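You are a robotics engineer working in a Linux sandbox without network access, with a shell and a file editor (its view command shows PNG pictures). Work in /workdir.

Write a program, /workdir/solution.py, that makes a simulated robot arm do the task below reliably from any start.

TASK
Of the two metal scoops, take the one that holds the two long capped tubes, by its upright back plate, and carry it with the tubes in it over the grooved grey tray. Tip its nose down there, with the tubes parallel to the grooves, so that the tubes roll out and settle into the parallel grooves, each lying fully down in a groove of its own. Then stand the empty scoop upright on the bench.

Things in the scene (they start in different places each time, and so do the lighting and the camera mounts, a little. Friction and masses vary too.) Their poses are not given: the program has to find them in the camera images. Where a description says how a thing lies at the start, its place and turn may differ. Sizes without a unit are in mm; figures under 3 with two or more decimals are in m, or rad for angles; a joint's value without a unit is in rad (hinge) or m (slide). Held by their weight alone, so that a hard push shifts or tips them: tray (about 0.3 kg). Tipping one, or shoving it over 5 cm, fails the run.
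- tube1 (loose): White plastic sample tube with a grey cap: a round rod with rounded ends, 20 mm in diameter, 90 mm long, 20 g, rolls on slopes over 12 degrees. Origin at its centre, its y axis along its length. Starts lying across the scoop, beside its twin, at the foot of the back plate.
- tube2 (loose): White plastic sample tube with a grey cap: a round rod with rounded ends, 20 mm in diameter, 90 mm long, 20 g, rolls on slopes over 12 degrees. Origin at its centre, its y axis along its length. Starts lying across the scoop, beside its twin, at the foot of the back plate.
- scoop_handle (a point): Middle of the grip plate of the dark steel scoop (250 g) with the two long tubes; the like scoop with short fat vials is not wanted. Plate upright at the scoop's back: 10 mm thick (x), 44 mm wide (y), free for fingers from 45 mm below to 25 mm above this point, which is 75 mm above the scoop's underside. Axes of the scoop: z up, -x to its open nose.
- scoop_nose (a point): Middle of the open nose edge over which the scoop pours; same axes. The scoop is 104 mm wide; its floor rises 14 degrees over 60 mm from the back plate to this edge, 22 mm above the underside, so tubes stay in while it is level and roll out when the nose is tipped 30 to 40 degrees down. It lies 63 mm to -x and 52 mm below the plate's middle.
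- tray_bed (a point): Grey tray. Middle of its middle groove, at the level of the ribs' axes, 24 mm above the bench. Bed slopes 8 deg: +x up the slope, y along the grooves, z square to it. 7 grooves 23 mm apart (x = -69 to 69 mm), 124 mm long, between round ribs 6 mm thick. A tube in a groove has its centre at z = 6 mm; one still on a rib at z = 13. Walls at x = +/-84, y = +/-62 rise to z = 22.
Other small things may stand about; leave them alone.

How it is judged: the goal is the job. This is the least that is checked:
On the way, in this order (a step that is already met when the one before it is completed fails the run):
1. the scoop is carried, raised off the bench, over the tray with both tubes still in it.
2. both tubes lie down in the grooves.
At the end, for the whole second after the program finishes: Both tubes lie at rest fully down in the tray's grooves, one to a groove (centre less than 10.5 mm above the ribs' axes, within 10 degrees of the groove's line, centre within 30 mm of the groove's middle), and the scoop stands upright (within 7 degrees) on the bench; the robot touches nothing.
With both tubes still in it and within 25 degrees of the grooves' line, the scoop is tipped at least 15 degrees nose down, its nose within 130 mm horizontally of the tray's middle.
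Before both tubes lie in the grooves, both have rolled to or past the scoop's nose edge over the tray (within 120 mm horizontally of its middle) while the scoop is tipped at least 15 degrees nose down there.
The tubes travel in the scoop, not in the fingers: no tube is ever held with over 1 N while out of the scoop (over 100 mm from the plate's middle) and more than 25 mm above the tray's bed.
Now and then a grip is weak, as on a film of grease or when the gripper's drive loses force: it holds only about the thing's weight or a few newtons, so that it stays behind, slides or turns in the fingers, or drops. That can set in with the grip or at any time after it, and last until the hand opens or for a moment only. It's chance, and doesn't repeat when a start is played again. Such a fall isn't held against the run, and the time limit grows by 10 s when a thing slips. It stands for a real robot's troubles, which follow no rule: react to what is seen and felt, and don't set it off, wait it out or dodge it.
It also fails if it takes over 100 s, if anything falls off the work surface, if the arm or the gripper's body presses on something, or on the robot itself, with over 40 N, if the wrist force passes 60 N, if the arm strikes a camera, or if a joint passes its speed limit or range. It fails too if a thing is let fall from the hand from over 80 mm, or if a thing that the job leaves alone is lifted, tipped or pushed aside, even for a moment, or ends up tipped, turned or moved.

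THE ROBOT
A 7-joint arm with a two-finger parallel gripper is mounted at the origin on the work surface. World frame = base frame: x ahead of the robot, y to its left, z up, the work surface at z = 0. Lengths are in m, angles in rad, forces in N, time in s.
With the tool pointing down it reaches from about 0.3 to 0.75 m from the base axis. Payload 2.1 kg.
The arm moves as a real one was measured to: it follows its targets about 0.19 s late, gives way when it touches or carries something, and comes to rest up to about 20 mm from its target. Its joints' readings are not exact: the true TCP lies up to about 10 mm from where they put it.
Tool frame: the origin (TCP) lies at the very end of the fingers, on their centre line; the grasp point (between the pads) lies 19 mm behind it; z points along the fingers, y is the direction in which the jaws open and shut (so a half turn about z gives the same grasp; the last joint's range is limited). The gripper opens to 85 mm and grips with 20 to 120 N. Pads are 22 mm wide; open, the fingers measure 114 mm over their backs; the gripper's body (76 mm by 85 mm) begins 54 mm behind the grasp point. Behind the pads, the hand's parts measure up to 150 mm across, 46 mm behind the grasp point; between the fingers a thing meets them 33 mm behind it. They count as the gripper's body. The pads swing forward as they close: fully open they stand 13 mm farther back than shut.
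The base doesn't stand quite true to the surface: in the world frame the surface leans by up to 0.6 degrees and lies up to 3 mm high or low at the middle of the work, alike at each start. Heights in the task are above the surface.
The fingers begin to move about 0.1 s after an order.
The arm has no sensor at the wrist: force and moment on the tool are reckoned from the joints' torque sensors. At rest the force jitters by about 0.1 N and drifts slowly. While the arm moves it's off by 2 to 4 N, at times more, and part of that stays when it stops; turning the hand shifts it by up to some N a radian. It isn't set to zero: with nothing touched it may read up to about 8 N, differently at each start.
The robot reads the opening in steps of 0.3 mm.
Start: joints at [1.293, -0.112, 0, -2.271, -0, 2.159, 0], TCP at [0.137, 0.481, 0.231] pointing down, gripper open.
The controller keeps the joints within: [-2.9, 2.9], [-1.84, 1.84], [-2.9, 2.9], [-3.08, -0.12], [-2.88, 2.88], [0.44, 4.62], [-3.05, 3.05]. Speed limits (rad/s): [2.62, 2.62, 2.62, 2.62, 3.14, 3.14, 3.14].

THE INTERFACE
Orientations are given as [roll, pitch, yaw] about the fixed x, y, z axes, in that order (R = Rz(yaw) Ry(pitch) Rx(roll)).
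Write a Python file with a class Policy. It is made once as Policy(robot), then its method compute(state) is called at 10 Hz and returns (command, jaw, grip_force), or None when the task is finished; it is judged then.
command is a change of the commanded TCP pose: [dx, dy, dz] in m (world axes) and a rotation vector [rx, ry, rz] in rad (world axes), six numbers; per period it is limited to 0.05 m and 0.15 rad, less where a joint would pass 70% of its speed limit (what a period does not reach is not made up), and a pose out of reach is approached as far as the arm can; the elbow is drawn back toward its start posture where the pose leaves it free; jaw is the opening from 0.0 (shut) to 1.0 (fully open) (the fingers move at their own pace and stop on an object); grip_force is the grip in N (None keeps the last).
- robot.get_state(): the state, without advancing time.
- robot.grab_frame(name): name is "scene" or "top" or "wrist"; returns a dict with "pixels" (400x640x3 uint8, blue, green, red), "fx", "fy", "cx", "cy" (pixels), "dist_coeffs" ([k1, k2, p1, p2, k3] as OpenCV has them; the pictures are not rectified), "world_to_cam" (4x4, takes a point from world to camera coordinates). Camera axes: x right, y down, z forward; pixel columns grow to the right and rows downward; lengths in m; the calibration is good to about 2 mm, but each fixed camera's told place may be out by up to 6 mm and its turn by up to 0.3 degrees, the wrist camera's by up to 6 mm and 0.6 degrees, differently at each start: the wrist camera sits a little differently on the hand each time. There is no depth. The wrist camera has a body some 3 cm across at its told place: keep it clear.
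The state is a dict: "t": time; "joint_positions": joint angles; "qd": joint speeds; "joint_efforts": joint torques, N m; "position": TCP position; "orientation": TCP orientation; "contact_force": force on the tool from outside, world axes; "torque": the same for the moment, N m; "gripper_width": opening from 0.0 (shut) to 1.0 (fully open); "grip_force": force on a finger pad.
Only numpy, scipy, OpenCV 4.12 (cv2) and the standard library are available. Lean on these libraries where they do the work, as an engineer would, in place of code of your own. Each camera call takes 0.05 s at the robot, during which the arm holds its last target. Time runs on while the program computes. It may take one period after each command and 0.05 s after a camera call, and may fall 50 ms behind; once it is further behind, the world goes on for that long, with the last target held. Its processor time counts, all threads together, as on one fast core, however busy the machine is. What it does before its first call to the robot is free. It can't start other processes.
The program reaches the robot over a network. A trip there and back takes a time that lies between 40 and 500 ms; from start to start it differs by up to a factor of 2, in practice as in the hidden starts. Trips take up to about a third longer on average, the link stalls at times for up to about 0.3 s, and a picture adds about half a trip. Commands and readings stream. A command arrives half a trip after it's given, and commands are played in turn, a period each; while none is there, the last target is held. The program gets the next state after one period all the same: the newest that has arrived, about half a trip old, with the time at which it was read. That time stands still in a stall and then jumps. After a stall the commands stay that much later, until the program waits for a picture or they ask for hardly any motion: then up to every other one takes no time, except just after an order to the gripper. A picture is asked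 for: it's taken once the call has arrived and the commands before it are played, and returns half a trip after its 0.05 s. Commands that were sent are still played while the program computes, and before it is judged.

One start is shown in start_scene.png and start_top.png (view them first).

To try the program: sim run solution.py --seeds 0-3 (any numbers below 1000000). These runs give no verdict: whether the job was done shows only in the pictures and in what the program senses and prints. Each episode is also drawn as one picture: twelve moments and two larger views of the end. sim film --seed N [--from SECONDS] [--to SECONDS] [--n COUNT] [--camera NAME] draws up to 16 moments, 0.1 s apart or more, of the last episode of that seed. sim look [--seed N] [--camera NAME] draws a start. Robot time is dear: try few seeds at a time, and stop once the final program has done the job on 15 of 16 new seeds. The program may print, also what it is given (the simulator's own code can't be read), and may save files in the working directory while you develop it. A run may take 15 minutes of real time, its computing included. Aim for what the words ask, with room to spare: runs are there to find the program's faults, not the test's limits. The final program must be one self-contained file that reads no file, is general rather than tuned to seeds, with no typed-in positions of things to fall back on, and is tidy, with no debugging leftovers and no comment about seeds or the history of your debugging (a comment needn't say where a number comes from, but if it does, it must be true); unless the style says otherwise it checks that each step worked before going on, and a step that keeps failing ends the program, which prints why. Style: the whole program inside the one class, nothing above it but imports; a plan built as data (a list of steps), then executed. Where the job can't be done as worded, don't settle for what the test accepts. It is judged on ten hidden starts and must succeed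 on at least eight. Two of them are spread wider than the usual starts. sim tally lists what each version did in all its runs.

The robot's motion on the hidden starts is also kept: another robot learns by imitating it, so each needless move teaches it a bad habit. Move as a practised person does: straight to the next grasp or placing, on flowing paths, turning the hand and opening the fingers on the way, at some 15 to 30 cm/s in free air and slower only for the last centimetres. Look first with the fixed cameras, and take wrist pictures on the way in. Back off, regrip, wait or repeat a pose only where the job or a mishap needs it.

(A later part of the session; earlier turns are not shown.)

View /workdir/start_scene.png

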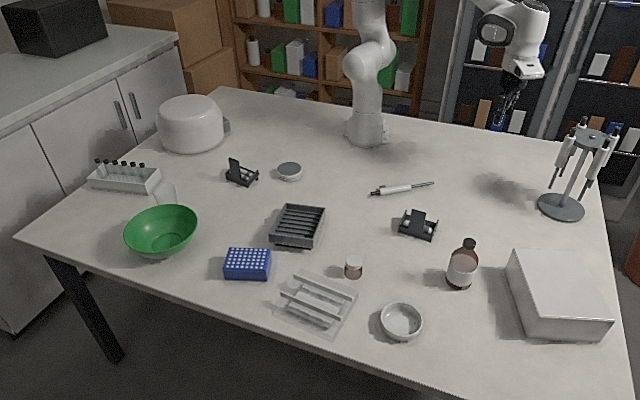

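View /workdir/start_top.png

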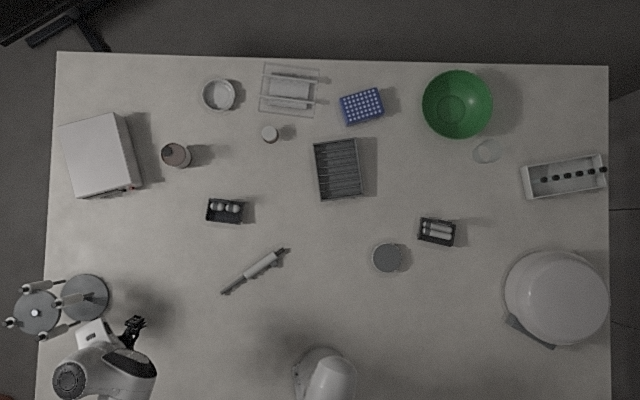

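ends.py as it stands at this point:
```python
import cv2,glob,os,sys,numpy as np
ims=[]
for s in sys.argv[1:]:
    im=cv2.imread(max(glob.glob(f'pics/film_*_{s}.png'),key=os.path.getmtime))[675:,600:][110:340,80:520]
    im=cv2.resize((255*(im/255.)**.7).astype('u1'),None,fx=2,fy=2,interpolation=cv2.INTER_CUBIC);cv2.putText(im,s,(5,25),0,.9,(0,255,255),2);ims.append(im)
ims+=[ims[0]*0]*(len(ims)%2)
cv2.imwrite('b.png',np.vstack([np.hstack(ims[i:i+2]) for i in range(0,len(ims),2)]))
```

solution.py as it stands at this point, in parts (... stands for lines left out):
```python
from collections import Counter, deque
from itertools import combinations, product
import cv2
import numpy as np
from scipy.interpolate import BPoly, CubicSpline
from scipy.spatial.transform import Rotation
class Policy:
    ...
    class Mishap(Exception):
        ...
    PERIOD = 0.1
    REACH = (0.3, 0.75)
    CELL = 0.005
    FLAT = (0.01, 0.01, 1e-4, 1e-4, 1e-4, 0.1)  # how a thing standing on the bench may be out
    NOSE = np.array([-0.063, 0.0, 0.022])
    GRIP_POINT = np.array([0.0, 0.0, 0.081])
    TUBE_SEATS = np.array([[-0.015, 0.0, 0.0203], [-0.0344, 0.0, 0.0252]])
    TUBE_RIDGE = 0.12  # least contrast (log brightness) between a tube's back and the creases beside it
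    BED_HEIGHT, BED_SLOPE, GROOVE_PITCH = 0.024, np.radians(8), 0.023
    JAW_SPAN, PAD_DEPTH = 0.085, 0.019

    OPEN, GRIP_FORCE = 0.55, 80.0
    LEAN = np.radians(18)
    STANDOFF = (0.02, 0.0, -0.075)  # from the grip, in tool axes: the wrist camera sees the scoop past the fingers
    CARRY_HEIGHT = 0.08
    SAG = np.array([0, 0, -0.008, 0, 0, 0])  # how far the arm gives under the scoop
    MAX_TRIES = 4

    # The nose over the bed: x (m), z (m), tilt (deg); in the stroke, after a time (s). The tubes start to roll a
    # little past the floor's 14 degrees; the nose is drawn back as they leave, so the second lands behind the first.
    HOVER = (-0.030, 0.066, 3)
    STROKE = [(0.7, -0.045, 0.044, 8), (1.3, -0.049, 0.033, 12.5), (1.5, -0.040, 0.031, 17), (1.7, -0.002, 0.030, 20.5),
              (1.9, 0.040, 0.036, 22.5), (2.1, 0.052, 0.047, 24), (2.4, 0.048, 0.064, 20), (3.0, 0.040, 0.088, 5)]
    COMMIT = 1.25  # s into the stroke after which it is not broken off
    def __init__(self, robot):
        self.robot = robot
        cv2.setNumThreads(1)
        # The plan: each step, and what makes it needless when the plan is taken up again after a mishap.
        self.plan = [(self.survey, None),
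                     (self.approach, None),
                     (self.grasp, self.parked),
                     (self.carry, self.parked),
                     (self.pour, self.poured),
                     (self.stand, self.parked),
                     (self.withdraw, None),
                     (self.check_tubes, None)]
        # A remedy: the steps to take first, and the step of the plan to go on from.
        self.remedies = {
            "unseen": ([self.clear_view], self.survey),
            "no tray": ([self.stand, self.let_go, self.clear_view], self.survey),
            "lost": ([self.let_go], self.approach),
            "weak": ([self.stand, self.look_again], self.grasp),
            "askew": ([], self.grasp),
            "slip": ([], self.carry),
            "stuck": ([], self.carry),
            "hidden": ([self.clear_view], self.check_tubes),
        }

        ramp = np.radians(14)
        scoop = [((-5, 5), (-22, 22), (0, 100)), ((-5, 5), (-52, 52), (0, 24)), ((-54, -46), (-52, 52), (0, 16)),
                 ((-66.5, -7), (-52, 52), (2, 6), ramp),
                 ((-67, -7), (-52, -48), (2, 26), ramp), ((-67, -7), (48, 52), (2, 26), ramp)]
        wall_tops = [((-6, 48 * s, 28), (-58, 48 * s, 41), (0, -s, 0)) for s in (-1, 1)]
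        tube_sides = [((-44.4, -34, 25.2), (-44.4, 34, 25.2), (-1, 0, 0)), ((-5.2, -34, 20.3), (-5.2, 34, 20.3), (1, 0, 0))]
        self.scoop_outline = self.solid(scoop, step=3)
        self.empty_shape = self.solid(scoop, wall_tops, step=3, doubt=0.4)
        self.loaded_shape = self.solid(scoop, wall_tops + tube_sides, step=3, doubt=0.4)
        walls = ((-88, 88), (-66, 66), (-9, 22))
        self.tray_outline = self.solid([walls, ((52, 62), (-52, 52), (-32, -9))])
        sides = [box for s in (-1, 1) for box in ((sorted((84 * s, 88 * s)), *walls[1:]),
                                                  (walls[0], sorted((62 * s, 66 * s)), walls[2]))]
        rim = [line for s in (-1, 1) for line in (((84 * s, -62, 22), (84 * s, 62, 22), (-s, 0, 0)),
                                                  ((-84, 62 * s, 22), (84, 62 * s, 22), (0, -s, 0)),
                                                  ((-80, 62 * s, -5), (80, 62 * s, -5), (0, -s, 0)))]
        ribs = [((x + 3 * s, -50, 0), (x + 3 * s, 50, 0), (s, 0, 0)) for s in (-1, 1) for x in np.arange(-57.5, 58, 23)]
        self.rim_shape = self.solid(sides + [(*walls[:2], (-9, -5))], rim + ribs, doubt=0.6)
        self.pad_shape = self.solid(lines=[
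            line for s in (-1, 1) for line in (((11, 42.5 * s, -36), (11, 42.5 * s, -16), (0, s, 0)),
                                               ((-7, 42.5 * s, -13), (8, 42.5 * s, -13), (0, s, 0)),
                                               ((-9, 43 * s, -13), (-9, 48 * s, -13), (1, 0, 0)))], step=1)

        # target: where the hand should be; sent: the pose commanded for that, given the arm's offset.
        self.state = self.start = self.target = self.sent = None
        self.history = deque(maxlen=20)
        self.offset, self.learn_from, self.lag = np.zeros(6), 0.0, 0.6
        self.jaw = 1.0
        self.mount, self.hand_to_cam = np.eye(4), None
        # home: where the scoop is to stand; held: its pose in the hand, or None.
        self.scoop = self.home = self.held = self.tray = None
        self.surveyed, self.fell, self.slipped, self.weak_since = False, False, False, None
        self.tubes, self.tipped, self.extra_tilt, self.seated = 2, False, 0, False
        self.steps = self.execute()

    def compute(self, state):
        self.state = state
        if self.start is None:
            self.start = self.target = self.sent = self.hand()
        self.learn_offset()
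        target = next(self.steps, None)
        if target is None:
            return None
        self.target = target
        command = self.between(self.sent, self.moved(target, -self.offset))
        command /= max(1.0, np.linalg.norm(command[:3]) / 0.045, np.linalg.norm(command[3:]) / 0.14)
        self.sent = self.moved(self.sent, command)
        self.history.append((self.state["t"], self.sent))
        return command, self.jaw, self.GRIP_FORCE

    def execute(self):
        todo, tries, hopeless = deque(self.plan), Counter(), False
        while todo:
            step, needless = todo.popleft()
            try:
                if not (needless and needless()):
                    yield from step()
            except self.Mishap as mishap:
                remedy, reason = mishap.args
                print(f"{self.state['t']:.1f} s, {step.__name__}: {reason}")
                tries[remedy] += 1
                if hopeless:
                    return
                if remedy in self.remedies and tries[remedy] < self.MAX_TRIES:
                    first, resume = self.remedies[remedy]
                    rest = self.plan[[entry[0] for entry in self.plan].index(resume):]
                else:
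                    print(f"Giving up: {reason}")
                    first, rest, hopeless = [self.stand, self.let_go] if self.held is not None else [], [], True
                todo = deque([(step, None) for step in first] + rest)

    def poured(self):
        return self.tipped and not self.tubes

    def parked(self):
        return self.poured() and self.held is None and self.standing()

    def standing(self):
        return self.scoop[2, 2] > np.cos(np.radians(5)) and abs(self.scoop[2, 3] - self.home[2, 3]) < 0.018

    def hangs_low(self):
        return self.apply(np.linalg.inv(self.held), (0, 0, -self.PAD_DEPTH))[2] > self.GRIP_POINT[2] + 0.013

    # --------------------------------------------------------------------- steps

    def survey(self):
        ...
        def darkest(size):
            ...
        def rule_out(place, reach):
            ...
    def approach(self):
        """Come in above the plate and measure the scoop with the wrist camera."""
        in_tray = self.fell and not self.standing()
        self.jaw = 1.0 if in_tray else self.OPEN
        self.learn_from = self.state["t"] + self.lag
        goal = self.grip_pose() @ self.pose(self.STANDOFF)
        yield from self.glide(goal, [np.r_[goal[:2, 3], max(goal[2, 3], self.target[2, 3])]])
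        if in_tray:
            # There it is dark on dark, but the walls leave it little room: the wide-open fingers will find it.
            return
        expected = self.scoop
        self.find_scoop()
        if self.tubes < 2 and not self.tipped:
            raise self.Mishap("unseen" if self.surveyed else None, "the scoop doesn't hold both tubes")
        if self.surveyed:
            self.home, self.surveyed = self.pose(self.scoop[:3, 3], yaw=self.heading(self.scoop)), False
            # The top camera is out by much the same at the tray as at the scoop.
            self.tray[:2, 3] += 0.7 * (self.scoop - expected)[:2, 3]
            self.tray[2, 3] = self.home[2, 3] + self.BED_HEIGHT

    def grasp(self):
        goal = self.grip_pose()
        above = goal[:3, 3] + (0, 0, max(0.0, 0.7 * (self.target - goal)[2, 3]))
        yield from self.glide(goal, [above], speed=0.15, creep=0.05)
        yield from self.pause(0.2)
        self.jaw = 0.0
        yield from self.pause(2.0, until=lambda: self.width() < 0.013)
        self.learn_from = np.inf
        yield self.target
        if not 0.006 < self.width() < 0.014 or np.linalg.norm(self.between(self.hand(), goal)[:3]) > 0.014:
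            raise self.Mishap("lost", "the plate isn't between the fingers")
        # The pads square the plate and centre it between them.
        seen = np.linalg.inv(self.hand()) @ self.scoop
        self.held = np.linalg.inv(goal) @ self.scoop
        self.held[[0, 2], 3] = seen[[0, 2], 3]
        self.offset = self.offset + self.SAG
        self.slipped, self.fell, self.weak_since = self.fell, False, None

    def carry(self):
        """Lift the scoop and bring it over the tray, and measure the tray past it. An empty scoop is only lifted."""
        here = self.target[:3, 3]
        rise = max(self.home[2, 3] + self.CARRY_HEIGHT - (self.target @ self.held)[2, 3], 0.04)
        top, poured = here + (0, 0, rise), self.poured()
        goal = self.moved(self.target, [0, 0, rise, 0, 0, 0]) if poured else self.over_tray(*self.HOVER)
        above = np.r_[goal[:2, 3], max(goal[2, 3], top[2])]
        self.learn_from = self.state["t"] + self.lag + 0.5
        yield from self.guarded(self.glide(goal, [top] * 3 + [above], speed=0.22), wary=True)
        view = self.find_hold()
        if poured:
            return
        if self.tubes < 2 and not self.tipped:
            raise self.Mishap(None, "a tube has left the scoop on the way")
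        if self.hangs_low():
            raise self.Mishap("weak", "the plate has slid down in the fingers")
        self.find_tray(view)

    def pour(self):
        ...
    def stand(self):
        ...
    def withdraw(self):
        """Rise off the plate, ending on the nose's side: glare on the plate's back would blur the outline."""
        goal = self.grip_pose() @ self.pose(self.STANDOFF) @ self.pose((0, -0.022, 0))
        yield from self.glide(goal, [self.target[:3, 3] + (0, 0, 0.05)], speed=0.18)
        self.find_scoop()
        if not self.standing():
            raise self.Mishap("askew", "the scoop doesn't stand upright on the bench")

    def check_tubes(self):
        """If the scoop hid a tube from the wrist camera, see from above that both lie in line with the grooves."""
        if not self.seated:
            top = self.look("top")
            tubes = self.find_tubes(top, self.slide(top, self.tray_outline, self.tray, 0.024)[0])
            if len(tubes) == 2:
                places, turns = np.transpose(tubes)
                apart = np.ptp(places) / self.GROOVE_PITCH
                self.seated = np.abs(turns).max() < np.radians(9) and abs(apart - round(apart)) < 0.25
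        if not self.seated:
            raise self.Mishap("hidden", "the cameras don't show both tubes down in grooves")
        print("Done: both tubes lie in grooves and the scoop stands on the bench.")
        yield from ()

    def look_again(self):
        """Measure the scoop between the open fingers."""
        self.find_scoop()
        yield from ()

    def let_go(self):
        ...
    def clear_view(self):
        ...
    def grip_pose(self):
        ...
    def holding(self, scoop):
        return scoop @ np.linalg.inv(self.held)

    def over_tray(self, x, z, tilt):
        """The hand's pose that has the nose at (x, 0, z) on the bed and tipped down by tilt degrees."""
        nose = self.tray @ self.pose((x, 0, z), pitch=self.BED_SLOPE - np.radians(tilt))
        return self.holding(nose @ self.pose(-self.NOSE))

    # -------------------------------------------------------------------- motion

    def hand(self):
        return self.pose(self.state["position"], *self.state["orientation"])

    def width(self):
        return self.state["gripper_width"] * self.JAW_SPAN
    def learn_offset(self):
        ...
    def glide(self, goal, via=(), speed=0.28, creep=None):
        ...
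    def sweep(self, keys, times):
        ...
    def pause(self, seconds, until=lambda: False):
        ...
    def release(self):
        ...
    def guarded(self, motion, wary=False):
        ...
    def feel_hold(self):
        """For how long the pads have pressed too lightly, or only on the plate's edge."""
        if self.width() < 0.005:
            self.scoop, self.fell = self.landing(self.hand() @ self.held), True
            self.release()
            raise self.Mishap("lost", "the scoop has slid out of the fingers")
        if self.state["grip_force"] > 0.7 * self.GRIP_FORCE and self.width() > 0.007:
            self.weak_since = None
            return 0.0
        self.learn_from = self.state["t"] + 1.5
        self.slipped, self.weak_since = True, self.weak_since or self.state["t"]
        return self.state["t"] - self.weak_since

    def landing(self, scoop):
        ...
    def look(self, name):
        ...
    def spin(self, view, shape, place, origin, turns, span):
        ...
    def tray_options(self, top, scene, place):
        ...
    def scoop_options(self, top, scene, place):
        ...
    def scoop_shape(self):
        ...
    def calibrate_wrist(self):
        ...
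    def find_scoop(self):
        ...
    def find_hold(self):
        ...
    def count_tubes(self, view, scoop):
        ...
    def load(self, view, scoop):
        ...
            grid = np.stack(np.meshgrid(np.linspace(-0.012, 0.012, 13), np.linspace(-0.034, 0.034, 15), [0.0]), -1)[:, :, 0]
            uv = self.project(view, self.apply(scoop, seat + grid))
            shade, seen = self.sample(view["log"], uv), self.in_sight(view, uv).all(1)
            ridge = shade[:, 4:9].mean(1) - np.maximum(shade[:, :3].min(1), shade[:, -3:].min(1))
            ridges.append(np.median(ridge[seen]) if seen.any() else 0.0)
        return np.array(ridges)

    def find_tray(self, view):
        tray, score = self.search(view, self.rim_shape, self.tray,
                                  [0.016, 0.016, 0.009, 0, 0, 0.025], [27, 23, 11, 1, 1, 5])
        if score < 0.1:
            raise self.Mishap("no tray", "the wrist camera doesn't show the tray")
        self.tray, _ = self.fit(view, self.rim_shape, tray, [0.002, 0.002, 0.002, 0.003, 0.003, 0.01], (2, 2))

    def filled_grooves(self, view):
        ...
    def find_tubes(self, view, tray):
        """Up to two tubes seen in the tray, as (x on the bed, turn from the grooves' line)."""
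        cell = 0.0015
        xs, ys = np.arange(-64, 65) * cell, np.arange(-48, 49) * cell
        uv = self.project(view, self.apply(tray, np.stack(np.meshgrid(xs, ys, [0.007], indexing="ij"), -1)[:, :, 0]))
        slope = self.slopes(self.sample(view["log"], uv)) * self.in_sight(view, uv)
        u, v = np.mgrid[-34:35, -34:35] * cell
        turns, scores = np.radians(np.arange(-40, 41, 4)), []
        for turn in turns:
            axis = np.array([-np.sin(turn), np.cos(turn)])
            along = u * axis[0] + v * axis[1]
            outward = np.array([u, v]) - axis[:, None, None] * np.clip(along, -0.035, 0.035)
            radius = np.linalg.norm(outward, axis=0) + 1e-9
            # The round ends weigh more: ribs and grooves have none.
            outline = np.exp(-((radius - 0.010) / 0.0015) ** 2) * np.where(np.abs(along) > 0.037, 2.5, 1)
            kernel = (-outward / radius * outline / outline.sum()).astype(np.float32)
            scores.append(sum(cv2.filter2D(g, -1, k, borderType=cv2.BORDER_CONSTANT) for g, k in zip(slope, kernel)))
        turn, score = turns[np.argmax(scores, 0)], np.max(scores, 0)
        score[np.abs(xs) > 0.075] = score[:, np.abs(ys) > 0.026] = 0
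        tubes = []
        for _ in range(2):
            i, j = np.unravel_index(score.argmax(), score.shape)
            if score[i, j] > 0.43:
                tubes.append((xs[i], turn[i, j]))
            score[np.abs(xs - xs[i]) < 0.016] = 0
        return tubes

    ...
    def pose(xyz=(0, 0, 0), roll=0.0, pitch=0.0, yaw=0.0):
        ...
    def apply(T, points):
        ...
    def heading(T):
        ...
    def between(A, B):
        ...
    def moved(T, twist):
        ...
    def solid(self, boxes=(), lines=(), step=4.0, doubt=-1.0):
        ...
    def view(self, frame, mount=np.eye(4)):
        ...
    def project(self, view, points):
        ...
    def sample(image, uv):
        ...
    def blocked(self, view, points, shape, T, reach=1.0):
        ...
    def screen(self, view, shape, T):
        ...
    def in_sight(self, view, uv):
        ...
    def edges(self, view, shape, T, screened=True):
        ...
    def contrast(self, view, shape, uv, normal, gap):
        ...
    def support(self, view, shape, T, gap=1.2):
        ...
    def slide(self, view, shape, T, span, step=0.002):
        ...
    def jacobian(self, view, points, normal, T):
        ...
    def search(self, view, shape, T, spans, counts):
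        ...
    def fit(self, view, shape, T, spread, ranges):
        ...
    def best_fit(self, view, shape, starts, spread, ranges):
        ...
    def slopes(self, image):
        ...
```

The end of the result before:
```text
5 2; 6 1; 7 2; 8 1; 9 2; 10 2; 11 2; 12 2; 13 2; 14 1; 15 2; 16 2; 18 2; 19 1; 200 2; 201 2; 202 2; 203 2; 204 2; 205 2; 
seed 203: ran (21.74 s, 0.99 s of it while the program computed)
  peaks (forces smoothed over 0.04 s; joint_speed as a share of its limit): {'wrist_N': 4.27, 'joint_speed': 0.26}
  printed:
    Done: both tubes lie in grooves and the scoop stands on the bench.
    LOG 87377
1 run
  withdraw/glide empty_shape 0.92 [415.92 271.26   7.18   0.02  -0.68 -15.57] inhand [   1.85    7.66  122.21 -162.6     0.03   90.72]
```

```bash
cd /workdir && python3 - <<'E'
t=open('solution.py').read()
a="            self.scoop, self.fell = self.landing(self.hand() @ self.held), True\n"
assert a in t
t=t.replace(a,"            self.scoop, self.fell, self.seated = self.landing(self.hand() @ self.held), True, False\n")
open('solution.py','w').write(t)
E
python3 -m pyflakes solution.py 2>/dev/null; for n in $(grep -o "def [a-z_]*" solution.py | cut -c5-) $(grep -oE "\b[A-Z][A-Z_]{2,}\b" solution.py | sort -u); do [ $(grep -cw $n solution.py) -lt 2 ] && echo once: $n; done; sim run solution.py --seeds 300-305 | grep -v drawn; python3 ends.py 300 301 302 303 304 305
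```

View /workdir/b.png

```text
once: __init__
once: compute
once: BORDER_CONSTANT
once: BORDER_REPLICATE
once: INTER_LINEAR
seed 300: ran (20.93 s, 1.28 s of it while the program computed)
  peaks (forces smoothed over 0.04 s; joint_speed as a share of its limit): {'wrist_N': 3.93, 'joint_speed': 0.29}
  printed:
    Done: both tubes lie in grooves and the scoop stands on the bench.
seed 301: ran (21.0 s, 0.97 s of it while the program computed)
  peaks (forces smoothed over 0.04 s; joint_speed as a share of its limit): {'wrist_N': 4.69, 'joint_speed': 0.32}
  printed:
    Done: both tubes lie in grooves and the scoop stands on the bench.
seed 302: ran (27.57 s, 1.88 s of it while the program computed)
  peaks (forces smoothed over 0.04 s; joint_speed as a share of its limit): {'wrist_N': 5.99, 'joint_speed': 0.31}
  printed:
    7.6 s, carry: the grip has gone weak
    Done: both tubes lie in grooves and the scoop stands on the bench.
seed 303: ran (21.85 s, 1.05 s of it while the program computed)
  peaks (forces smoothed over 0.04 s; joint_speed as a share of its limit): {'wrist_N': 4.18, 'joint_speed': 0.42}
  printed:
    Done: both tubes lie in grooves and the scoop stands on the bench.
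seed 304: ran (19.24 s, 1.0 s of it while the program computed)
  peaks (forces smoothed over 0.04 s; joint_speed as a share of its limit): {'wrist_N': 4.13, 'joint_speed': 0.25}
  printed:
    Done: both tubes lie in grooves and the scoop stands on the bench.
seed 305: ran (22.41 s, 0.94 s of it while the program computed)
  peaks (forces smoothed over 0.04 s; joint_speed as a share of its limit): {'wrist_N': 4.67, 'joint_speed': 0.32}
  printed:
    Done: both tubes lie in grooves and the scoop stands on the bench.
6 run
```

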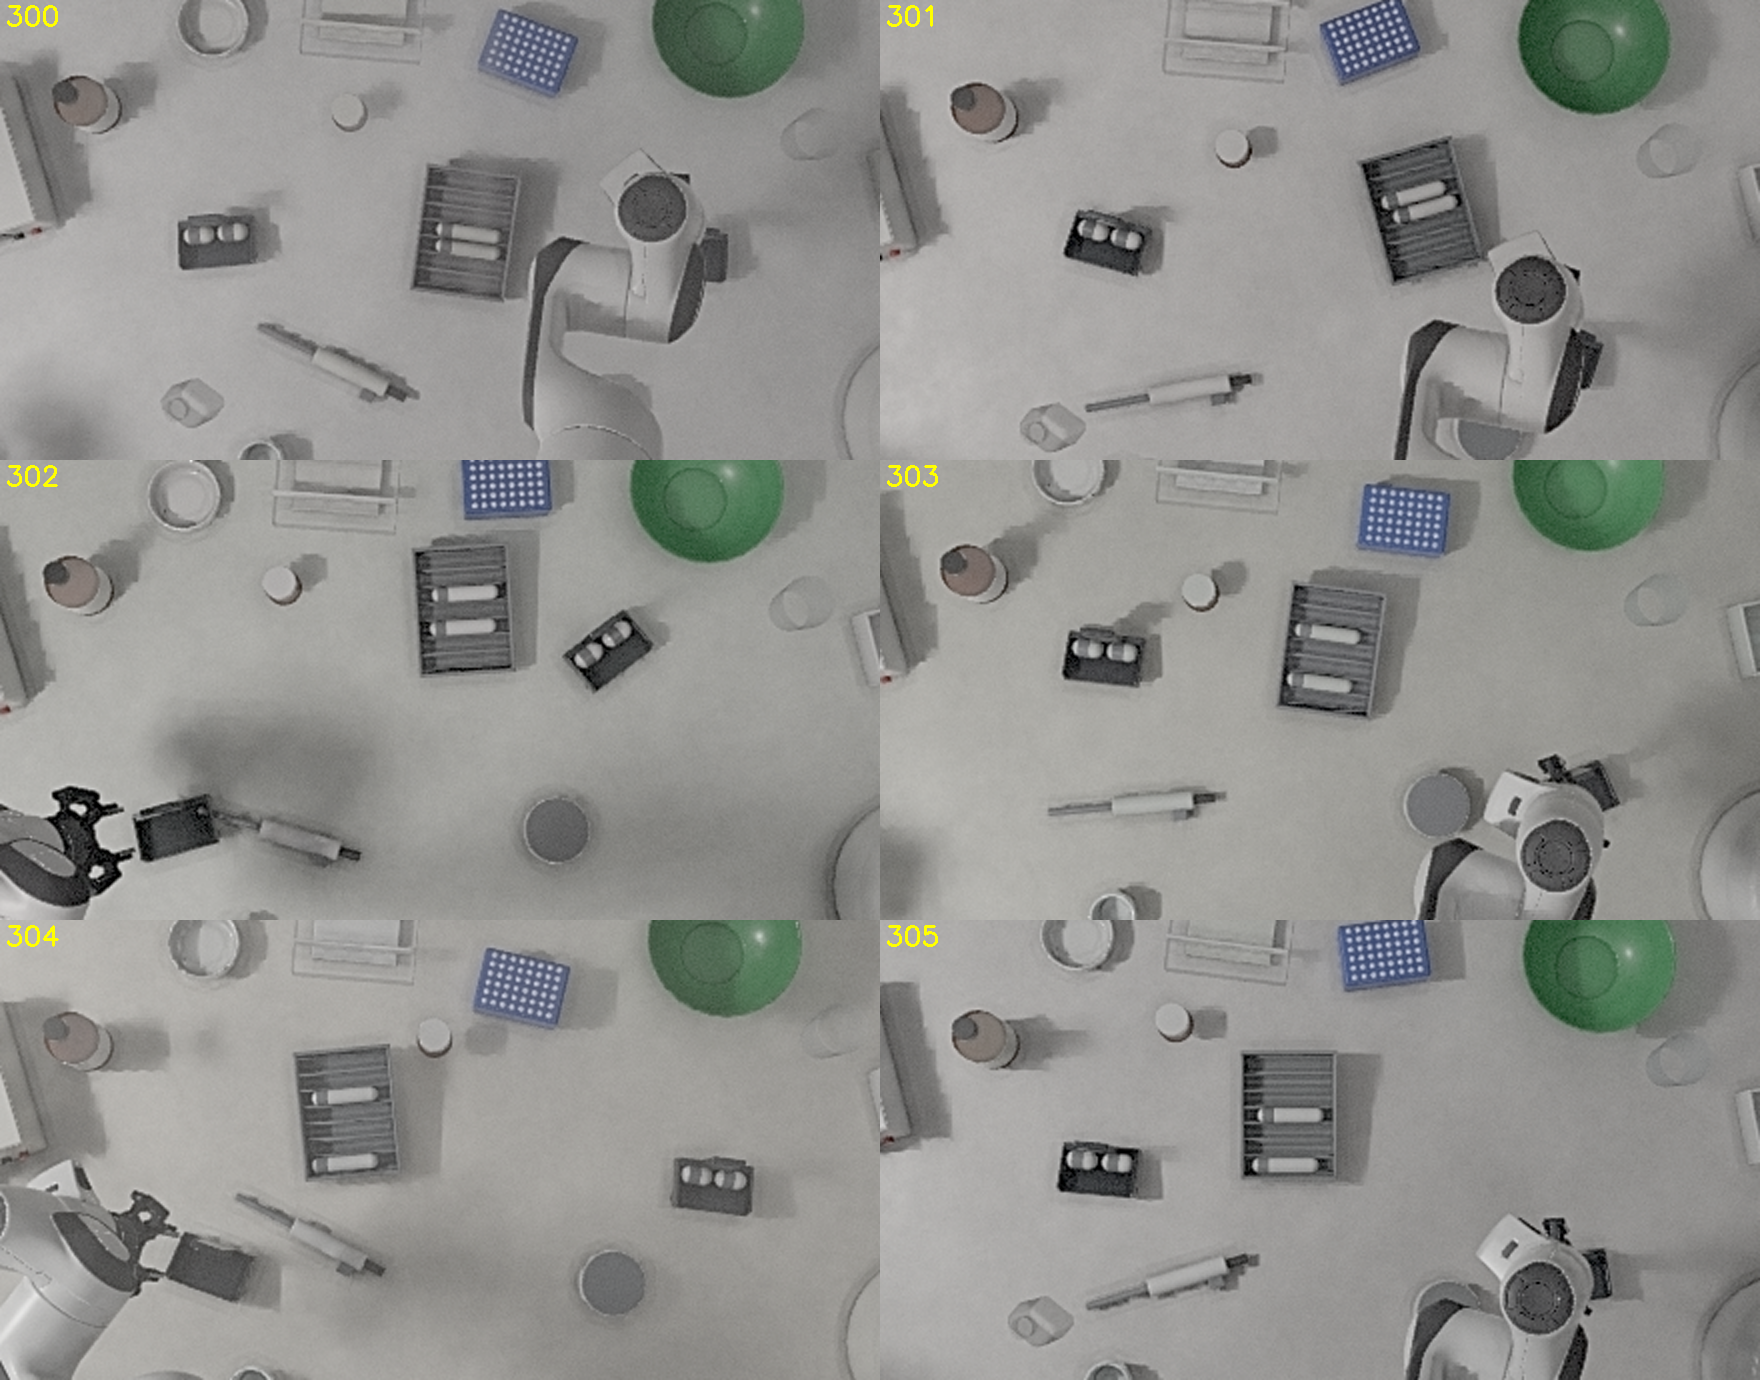

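```bash
cd /workdir && sim tally | tail -3; cp $(ls -t pics/film_*_302.png | head -1) a.png
```

View /workdir/a.png

```text
version 19, dev.py: 6 runs, on seeds 200-205; peak wrist force 10 N, highest fall 34 mm, largest shift of a thing to be left alone 0 mm
version 20, dev.py: 1 runs, on seeds 203; peak wrist force 4 N, highest fall 23 mm, largest shift of a thing to be left alone 0 mm
version 21, solution.py as it stands: 6 runs, on seeds 300-305; peak wrist force 6 N, highest fall 28 mm, largest shift of a thing to be left alone 0 mm
```

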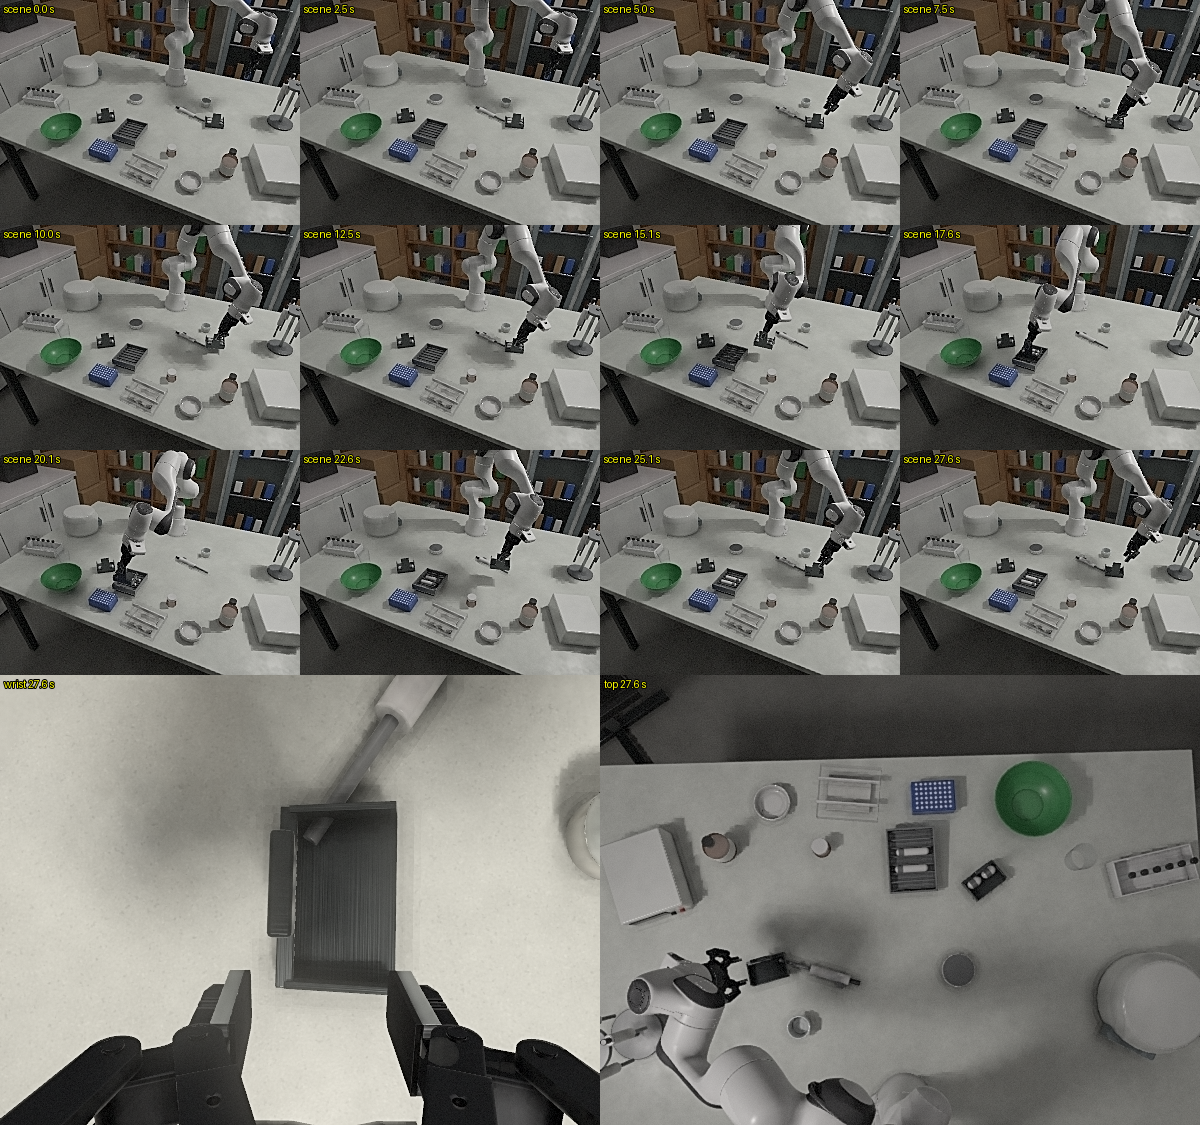

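```bash
cd /workdir && sim run solution.py --seeds 306-310 | grep -v drawn; python3 ends.py 306 307 308 309 310
```

View /workdir/b.png

```text
seed 306: ran (21.27 s, 0.98 s of it while the program computed)
  peaks (forces smoothed over 0.04 s; joint_speed as a share of its limit): {'wrist_N': 4.8, 'joint_speed': 0.29}
  printed:
    Done: both tubes lie in grooves and the scoop stands on the bench.
seed 307: ran (19.59 s, 0.79 s of it while the program computed)
  peaks (forces smoothed over 0.04 s; joint_speed as a share of its limit): {'wrist_N': 3.5, 'joint_speed': 0.3}
  printed:
    Done: both tubes lie in grooves and the scoop stands on the bench.
seed 308: ran (24.32 s, 1.13 s of it while the program computed)
  peaks (forces smoothed over 0.04 s; joint_speed as a share of its limit): {'wrist_N': 4.19, 'joint_speed': 0.31}
  printed:
    18.2 s, check_tubes: the cameras don't show both tubes down in grooves
    21.2 s, check_tubes: the cameras don't show both tubes down in grooves
    22.0 s, check_tubes: the cameras don't show both tubes down in grooves
    22.8 s, check_tubes: the cameras don't show both tubes down in grooves
    Giving up: the cameras don't show both tubes down in grooves
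seed 309: ran (19.24 s, 0.94 s of it while the program computed)
  peaks (forces smoothed over 0.04 s; joint_speed as a share of its limit): {'wrist_N': 5.32, 'joint_speed': 0.33}
  printed:
    Done: both tubes lie in grooves and the scoop stands on the bench.
seed 310: ran (20.77 s, 0.97 s of it while the program computed)
  peaks (forces smoothed over 0.04 s; joint_speed as a share of its limit): {'wrist_N': 11.01, 'joint_speed': 0.34}
  printed:
    Done: both tubes lie in grooves and the scoop stands on the bench.
5 run
```

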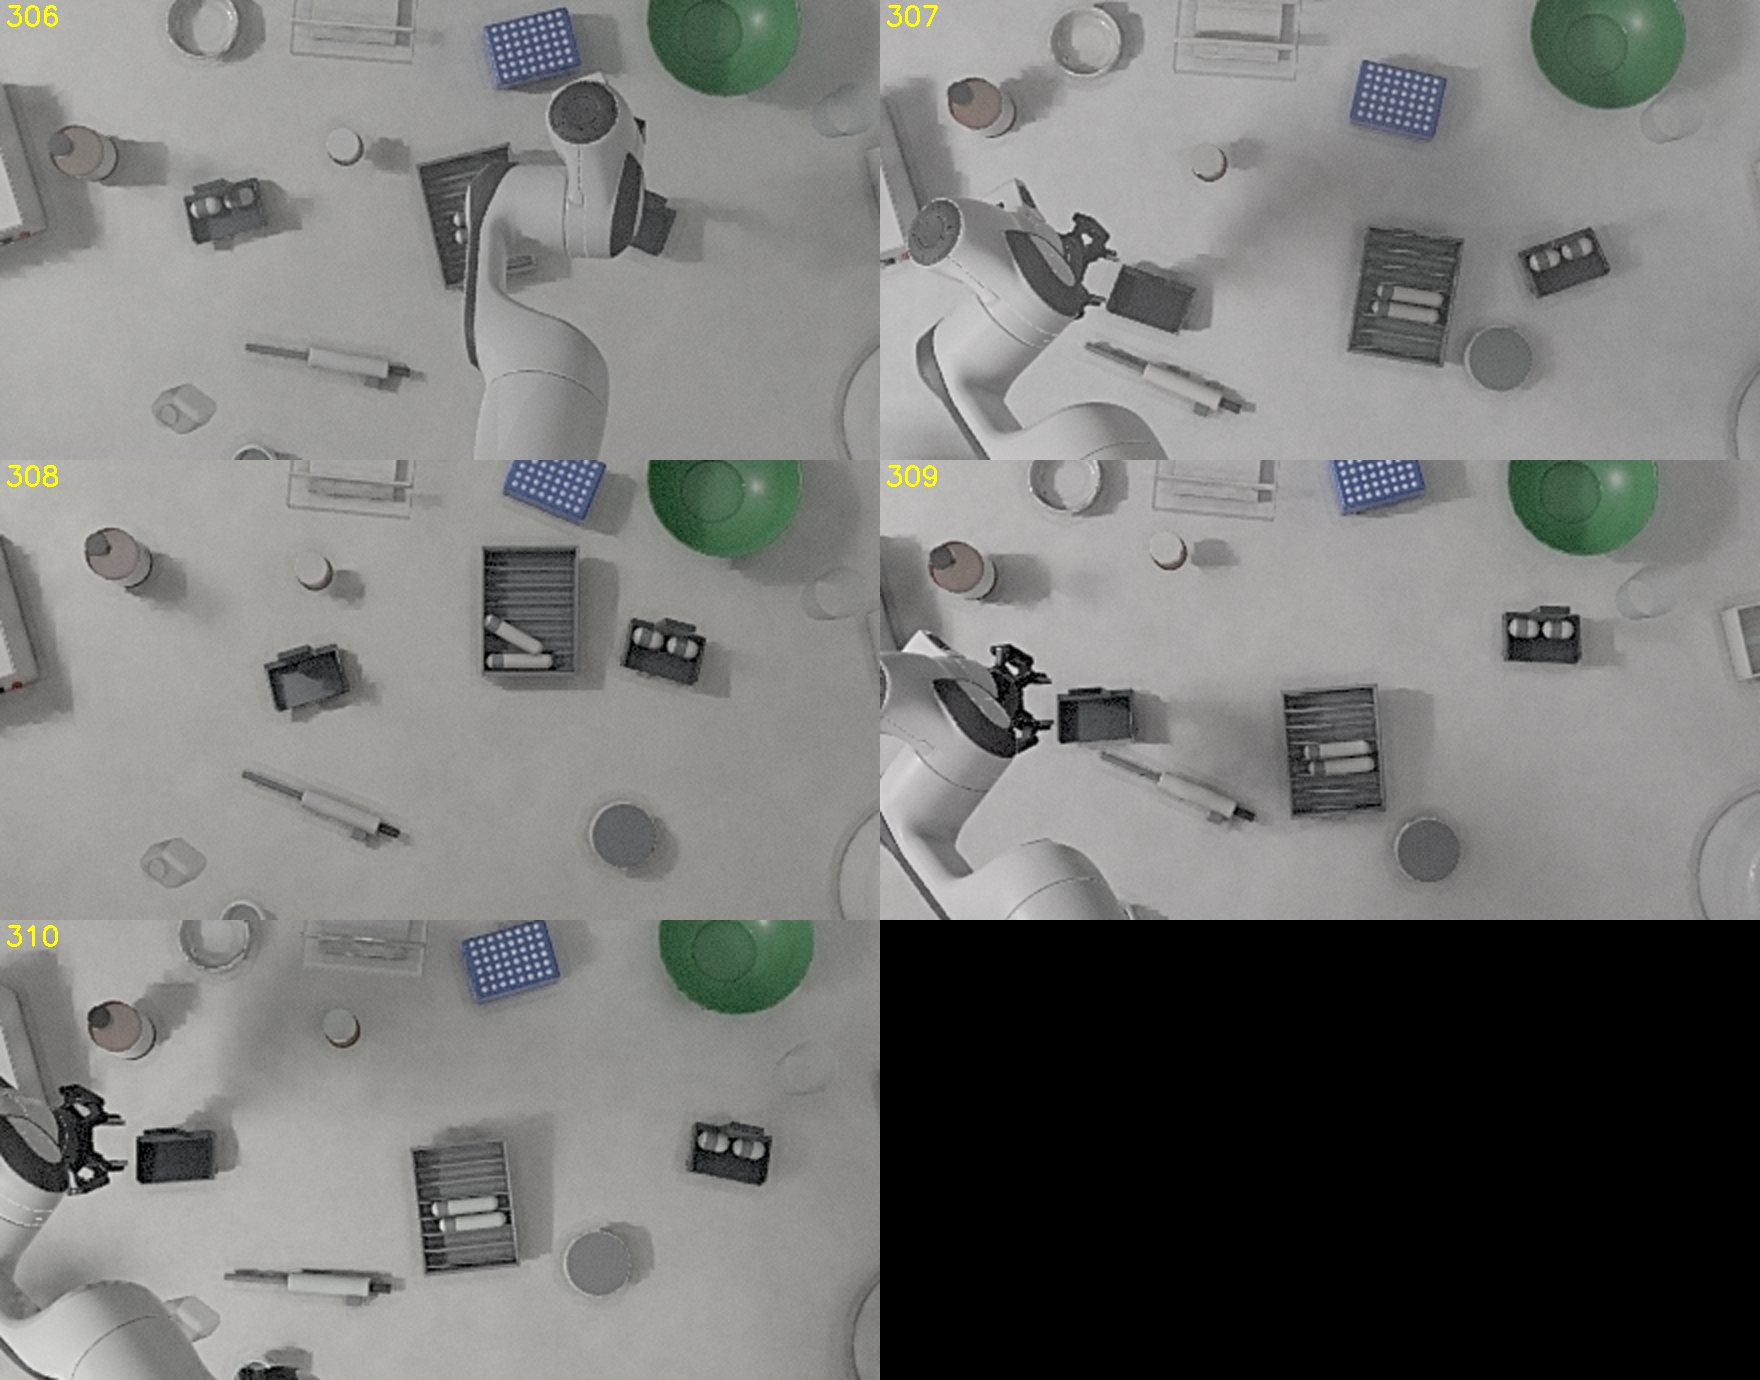

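```bash
cd /workdir && sim film --seed 308 --from 10.9 --to 12.4 --n 16 --camera wrist | sed 's/picture: //' | xargs -I{} cp {} b.png
```

View /workdir/b.png

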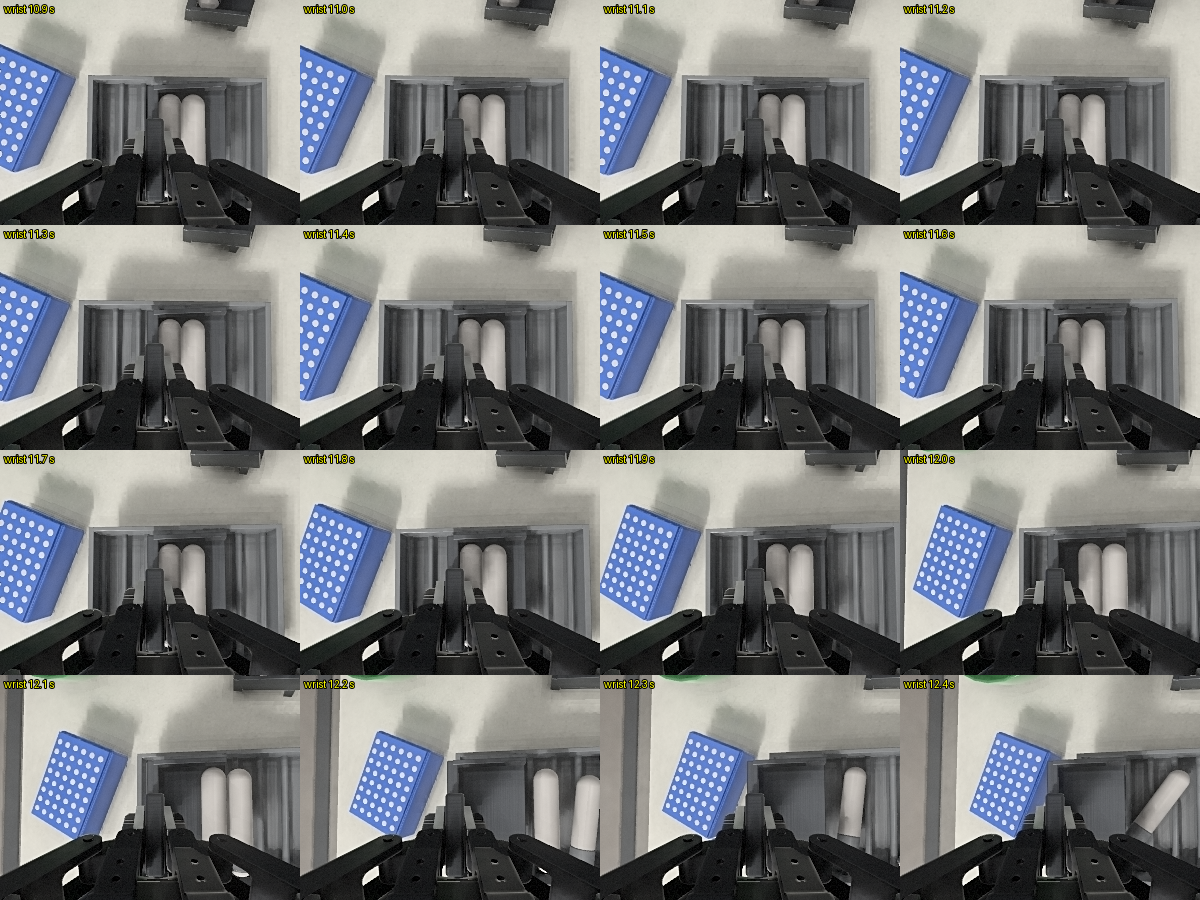

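```bash
cd /workdir && cp solution.py v21.py && python3 - <<'E'
t=open('solution.py').read()
def rep(a,b):
    global t
    assert t.count(a)==1,a
    t=t.replace(a,b)
def block(a,b,new):
    global t
    i=t.index(a);j=t.index(b,i);t=t[:i]+new+t[j:]
rep("and what makes it needless when the plan is taken up again after a mishap.","and what would make it needless.")
rep("                     (self.check_tubes, None)]","                     (self.check_from_afar, lambda: self.seated),\n                     (self.inspect, lambda: self.seated)]")
rep('"hidden": ([self.clear_view], self.check_tubes),','"across": ([self.reseat], self.inspect),\n            "hidden": ([], self.inspect),')
rep("                todo = deque([(step, None) for step in first] + rest)\n","                todo = deque([(step, None) for step in first] + rest)\n        if not hopeless:\n            print(\"Done: both tubes lie in grooves and the scoop stands on the bench.\")\n")
rep("    OPEN, GRIP_FORCE = 0.55, 80.0\n","    OPEN, GRIP_FORCE = 0.55, 80.0\n    TUBE_OPEN, TUBE_FORCE = 0.42, 25.0\n")
rep("        self.jaw = 1.0\n","        self.jaw, self.force = 1.0, self.GRIP_FORCE\n")
rep("return command, self.jaw, self.GRIP_FORCE","return command, self.jaw, self.force")
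rep("        self.jaw = 0.0\n","        self.jaw, self.force = 0.0, self.GRIP_FORCE\n")
rep("self.tubes, self.tipped, self.extra_tilt, self.seated = 2, False, 0, False","self.tubes, self.tipped, self.extra_tilt = 2, False, 0\n        self.seated, self.in_tray = False, []")
t=t.replace("in_tray = self.fell and","sunk = self.fell and").replace("1.0 if in_tray else","1.0 if sunk else").replace("        if in_tray:","        if sunk:")
block("    def check_tubes","    def look_again",'''    def check_from_afar(self):
        """The scoop hid a tube from the wrist camera: try the top camera."""
        top = self.look("top")
        self.seated = self.in_line(self.find_tubes(top, self.slide(top, self.tray_outline, self.tray, 0.024)[0]))
        yield from ()

    def inspect(self):
        """Look into the tray with the wrist camera."""
        goal = self.reach_in(0, 0.025, 0.1)
        height = max(goal[2, 3], self.target[2, 3])
        self.jaw, self.learn_from = self.TUBE_OPEN, self.state["t"] + self.lag + 0.3
        yield from self.glide(goal, [np.r_[T[:2, 3], height] for T in (self.target, self.target, goal)], speed=0.22)
        view = self.look("wrist")
        self.find_tray(view, "hidden")
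        self.in_tray = self.find_tubes(view, self.tray)
        self.seated = self.in_line(self.in_tray)
        if len(self.in_tray) < 2:
            raise self.Mishap("hidden", "the wrist camera doesn't show two tubes in the tray")
        if not self.seated:
            raise self.Mishap("across", "a tube lies across the ribs")

    def reseat(self):
        """Lay the more crooked tube in a free groove, barely lifting it."""
        other, tube = (self.pose((x, y, 0), yaw=turn) for x, y, turn in sorted(self.in_tray, key=lambda t: abs(t[2])))
        fingers = np.array(list(product((-0.028, -0.018, 0.018, 0.028), (-0.011, 0.011), [0])))

        def room(along):
            points = self.apply(tube, fingers + (0, along, 0))
            to_other = np.abs(self.apply(np.linalg.inv(other), points)[:, 0]).min() - 0.01
            return min(to_other, ((0.084, 0.062) - np.abs(points[:, :2])).min(), 0.006) - 0.05 * abs(along)

        along = max(np.linspace(-0.024, 0.024, 13), key=room)
        groove = min((x for x in self.GROOVE_PITCH * np.arange(-2, 3) if abs(x - other[0, 3]) > 0.035),
                     key=lambda x: abs(x - tube[0, 3]))
        goal = self.reach_in(*self.apply(tube, (0, along, 0.003)), self.heading(tube))
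        yield from self.glide(goal, [self.apply(goal, (0, 0, -0.06))] * 2, speed=0.12, creep=0.015)
        yield from self.pause(0.4)
        self.jaw, self.force, self.learn_from = 0.0, self.TUBE_FORCE, np.inf
        yield from self.pause(2.0, until=lambda: self.state["grip_force"] > 10 or self.width() < 0.015)
        if 0.017 < self.width() < 0.024:
            goal = self.reach_in(groove, along, 0.006)
            yield from self.glide(goal, [self.apply(T, (0, 0, -0.005)) for T in (self.target, goal)], speed=0.05)
            yield from self.pause(0.4)
        self.jaw = self.TUBE_OPEN
        yield from self.pause(0.4)

''')
rep("    # -------------------------------------------------------------------- motion",'''    def reach_in(self, x, y, z, turn=0.0):
        """The hand's pose square to the bed, with the fingertips at (x, y, z) and the jaws across the grooves."""
        return self.tray @ self.pose((x, y, z), roll=np.pi, yaw=np.pi / 2 + turn)

    # -------------------------------------------------------------------- motion''')
rep("    def hangs_low(self):",'''    def in_line(self, tubes):
        """Whether two tubes lie along the grooves, a whole number of grooves apart."""
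        if len(tubes) < 2:
            return False
        places, _, turns = np.transpose(tubes)
        apart = np.ptp(places) / self.GROOVE_PITCH
        return np.abs(turns).max() < np.radians(9) and abs(apart - round(apart)) < 0.25

    def hangs_low(self):''')
rep("def find_tray(self, view):","def find_tray(self, view, remedy):")
rep('self.Mishap("no tray", "the wrist','self.Mishap(remedy, "the wrist')
rep("        self.find_tray(view)\n",'        self.find_tray(view, "no tray")\n')
rep("as (x on the bed, turn from the grooves' line).","as (x, y, turn from the grooves' line) on the bed.")
rep("tubes.append((xs[i], turn[i, j]))","tubes.append((xs[i], ys[j], turn[i, j]))")
rep("np.arange(-40, 41, 4)","np.arange(-64, 65, 4)")
rep("np.abs(ys) > 0.026]","np.abs(ys) > 0.036]")
open('solution.py','w').write(t)
E
cat > skew.sh <<'E'
cat solution.py devtail.txt > dev.py
cat >> dev.py <<EOF
Base2 = Policy
class Policy(Base2):
    def over_tray(s,x,z,tilt):
        k=np.radians($2)*(x!=s.HOVER[0])
        return s.holding(s.tray@s.pose((x,0,z+0.016*(k!=0)),yaw=k)@s.pose(pitch=s.BED_SLOPE-np.radians(tilt))@s.pose(-s.NOSE))
    def find_tubes(s,*a):
        r=Base2.find_tubes(s,*a);print('tubes',np.round(np.array(r).reshape(-1,3)*[1e3,1e3,57.3]).tolist());return r
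EOF
sim run dev.py --seeds $1 | tee -a runs.log | grep -v drawn
E
sh skew.sh 308 24; cp $(ls -t pics/film_*_308.png | head -1) b.png
```

View /workdir/b.png

```text
seed 308: ran (19.82 s, 1.05 s of it while the program computed)
  peaks (forces smoothed over 0.04 s; joint_speed as a share of its limit): {'wrist_N': 4.19, 'joint_speed': 0.3}
  printed:
    tubes [[-46.0, -10.0, 0.0], [-72.0, -10.0, 0.0]]
    Done: both tubes lie in grooves and the scoop stands on the bench.
    LOG 37868
1 run
```

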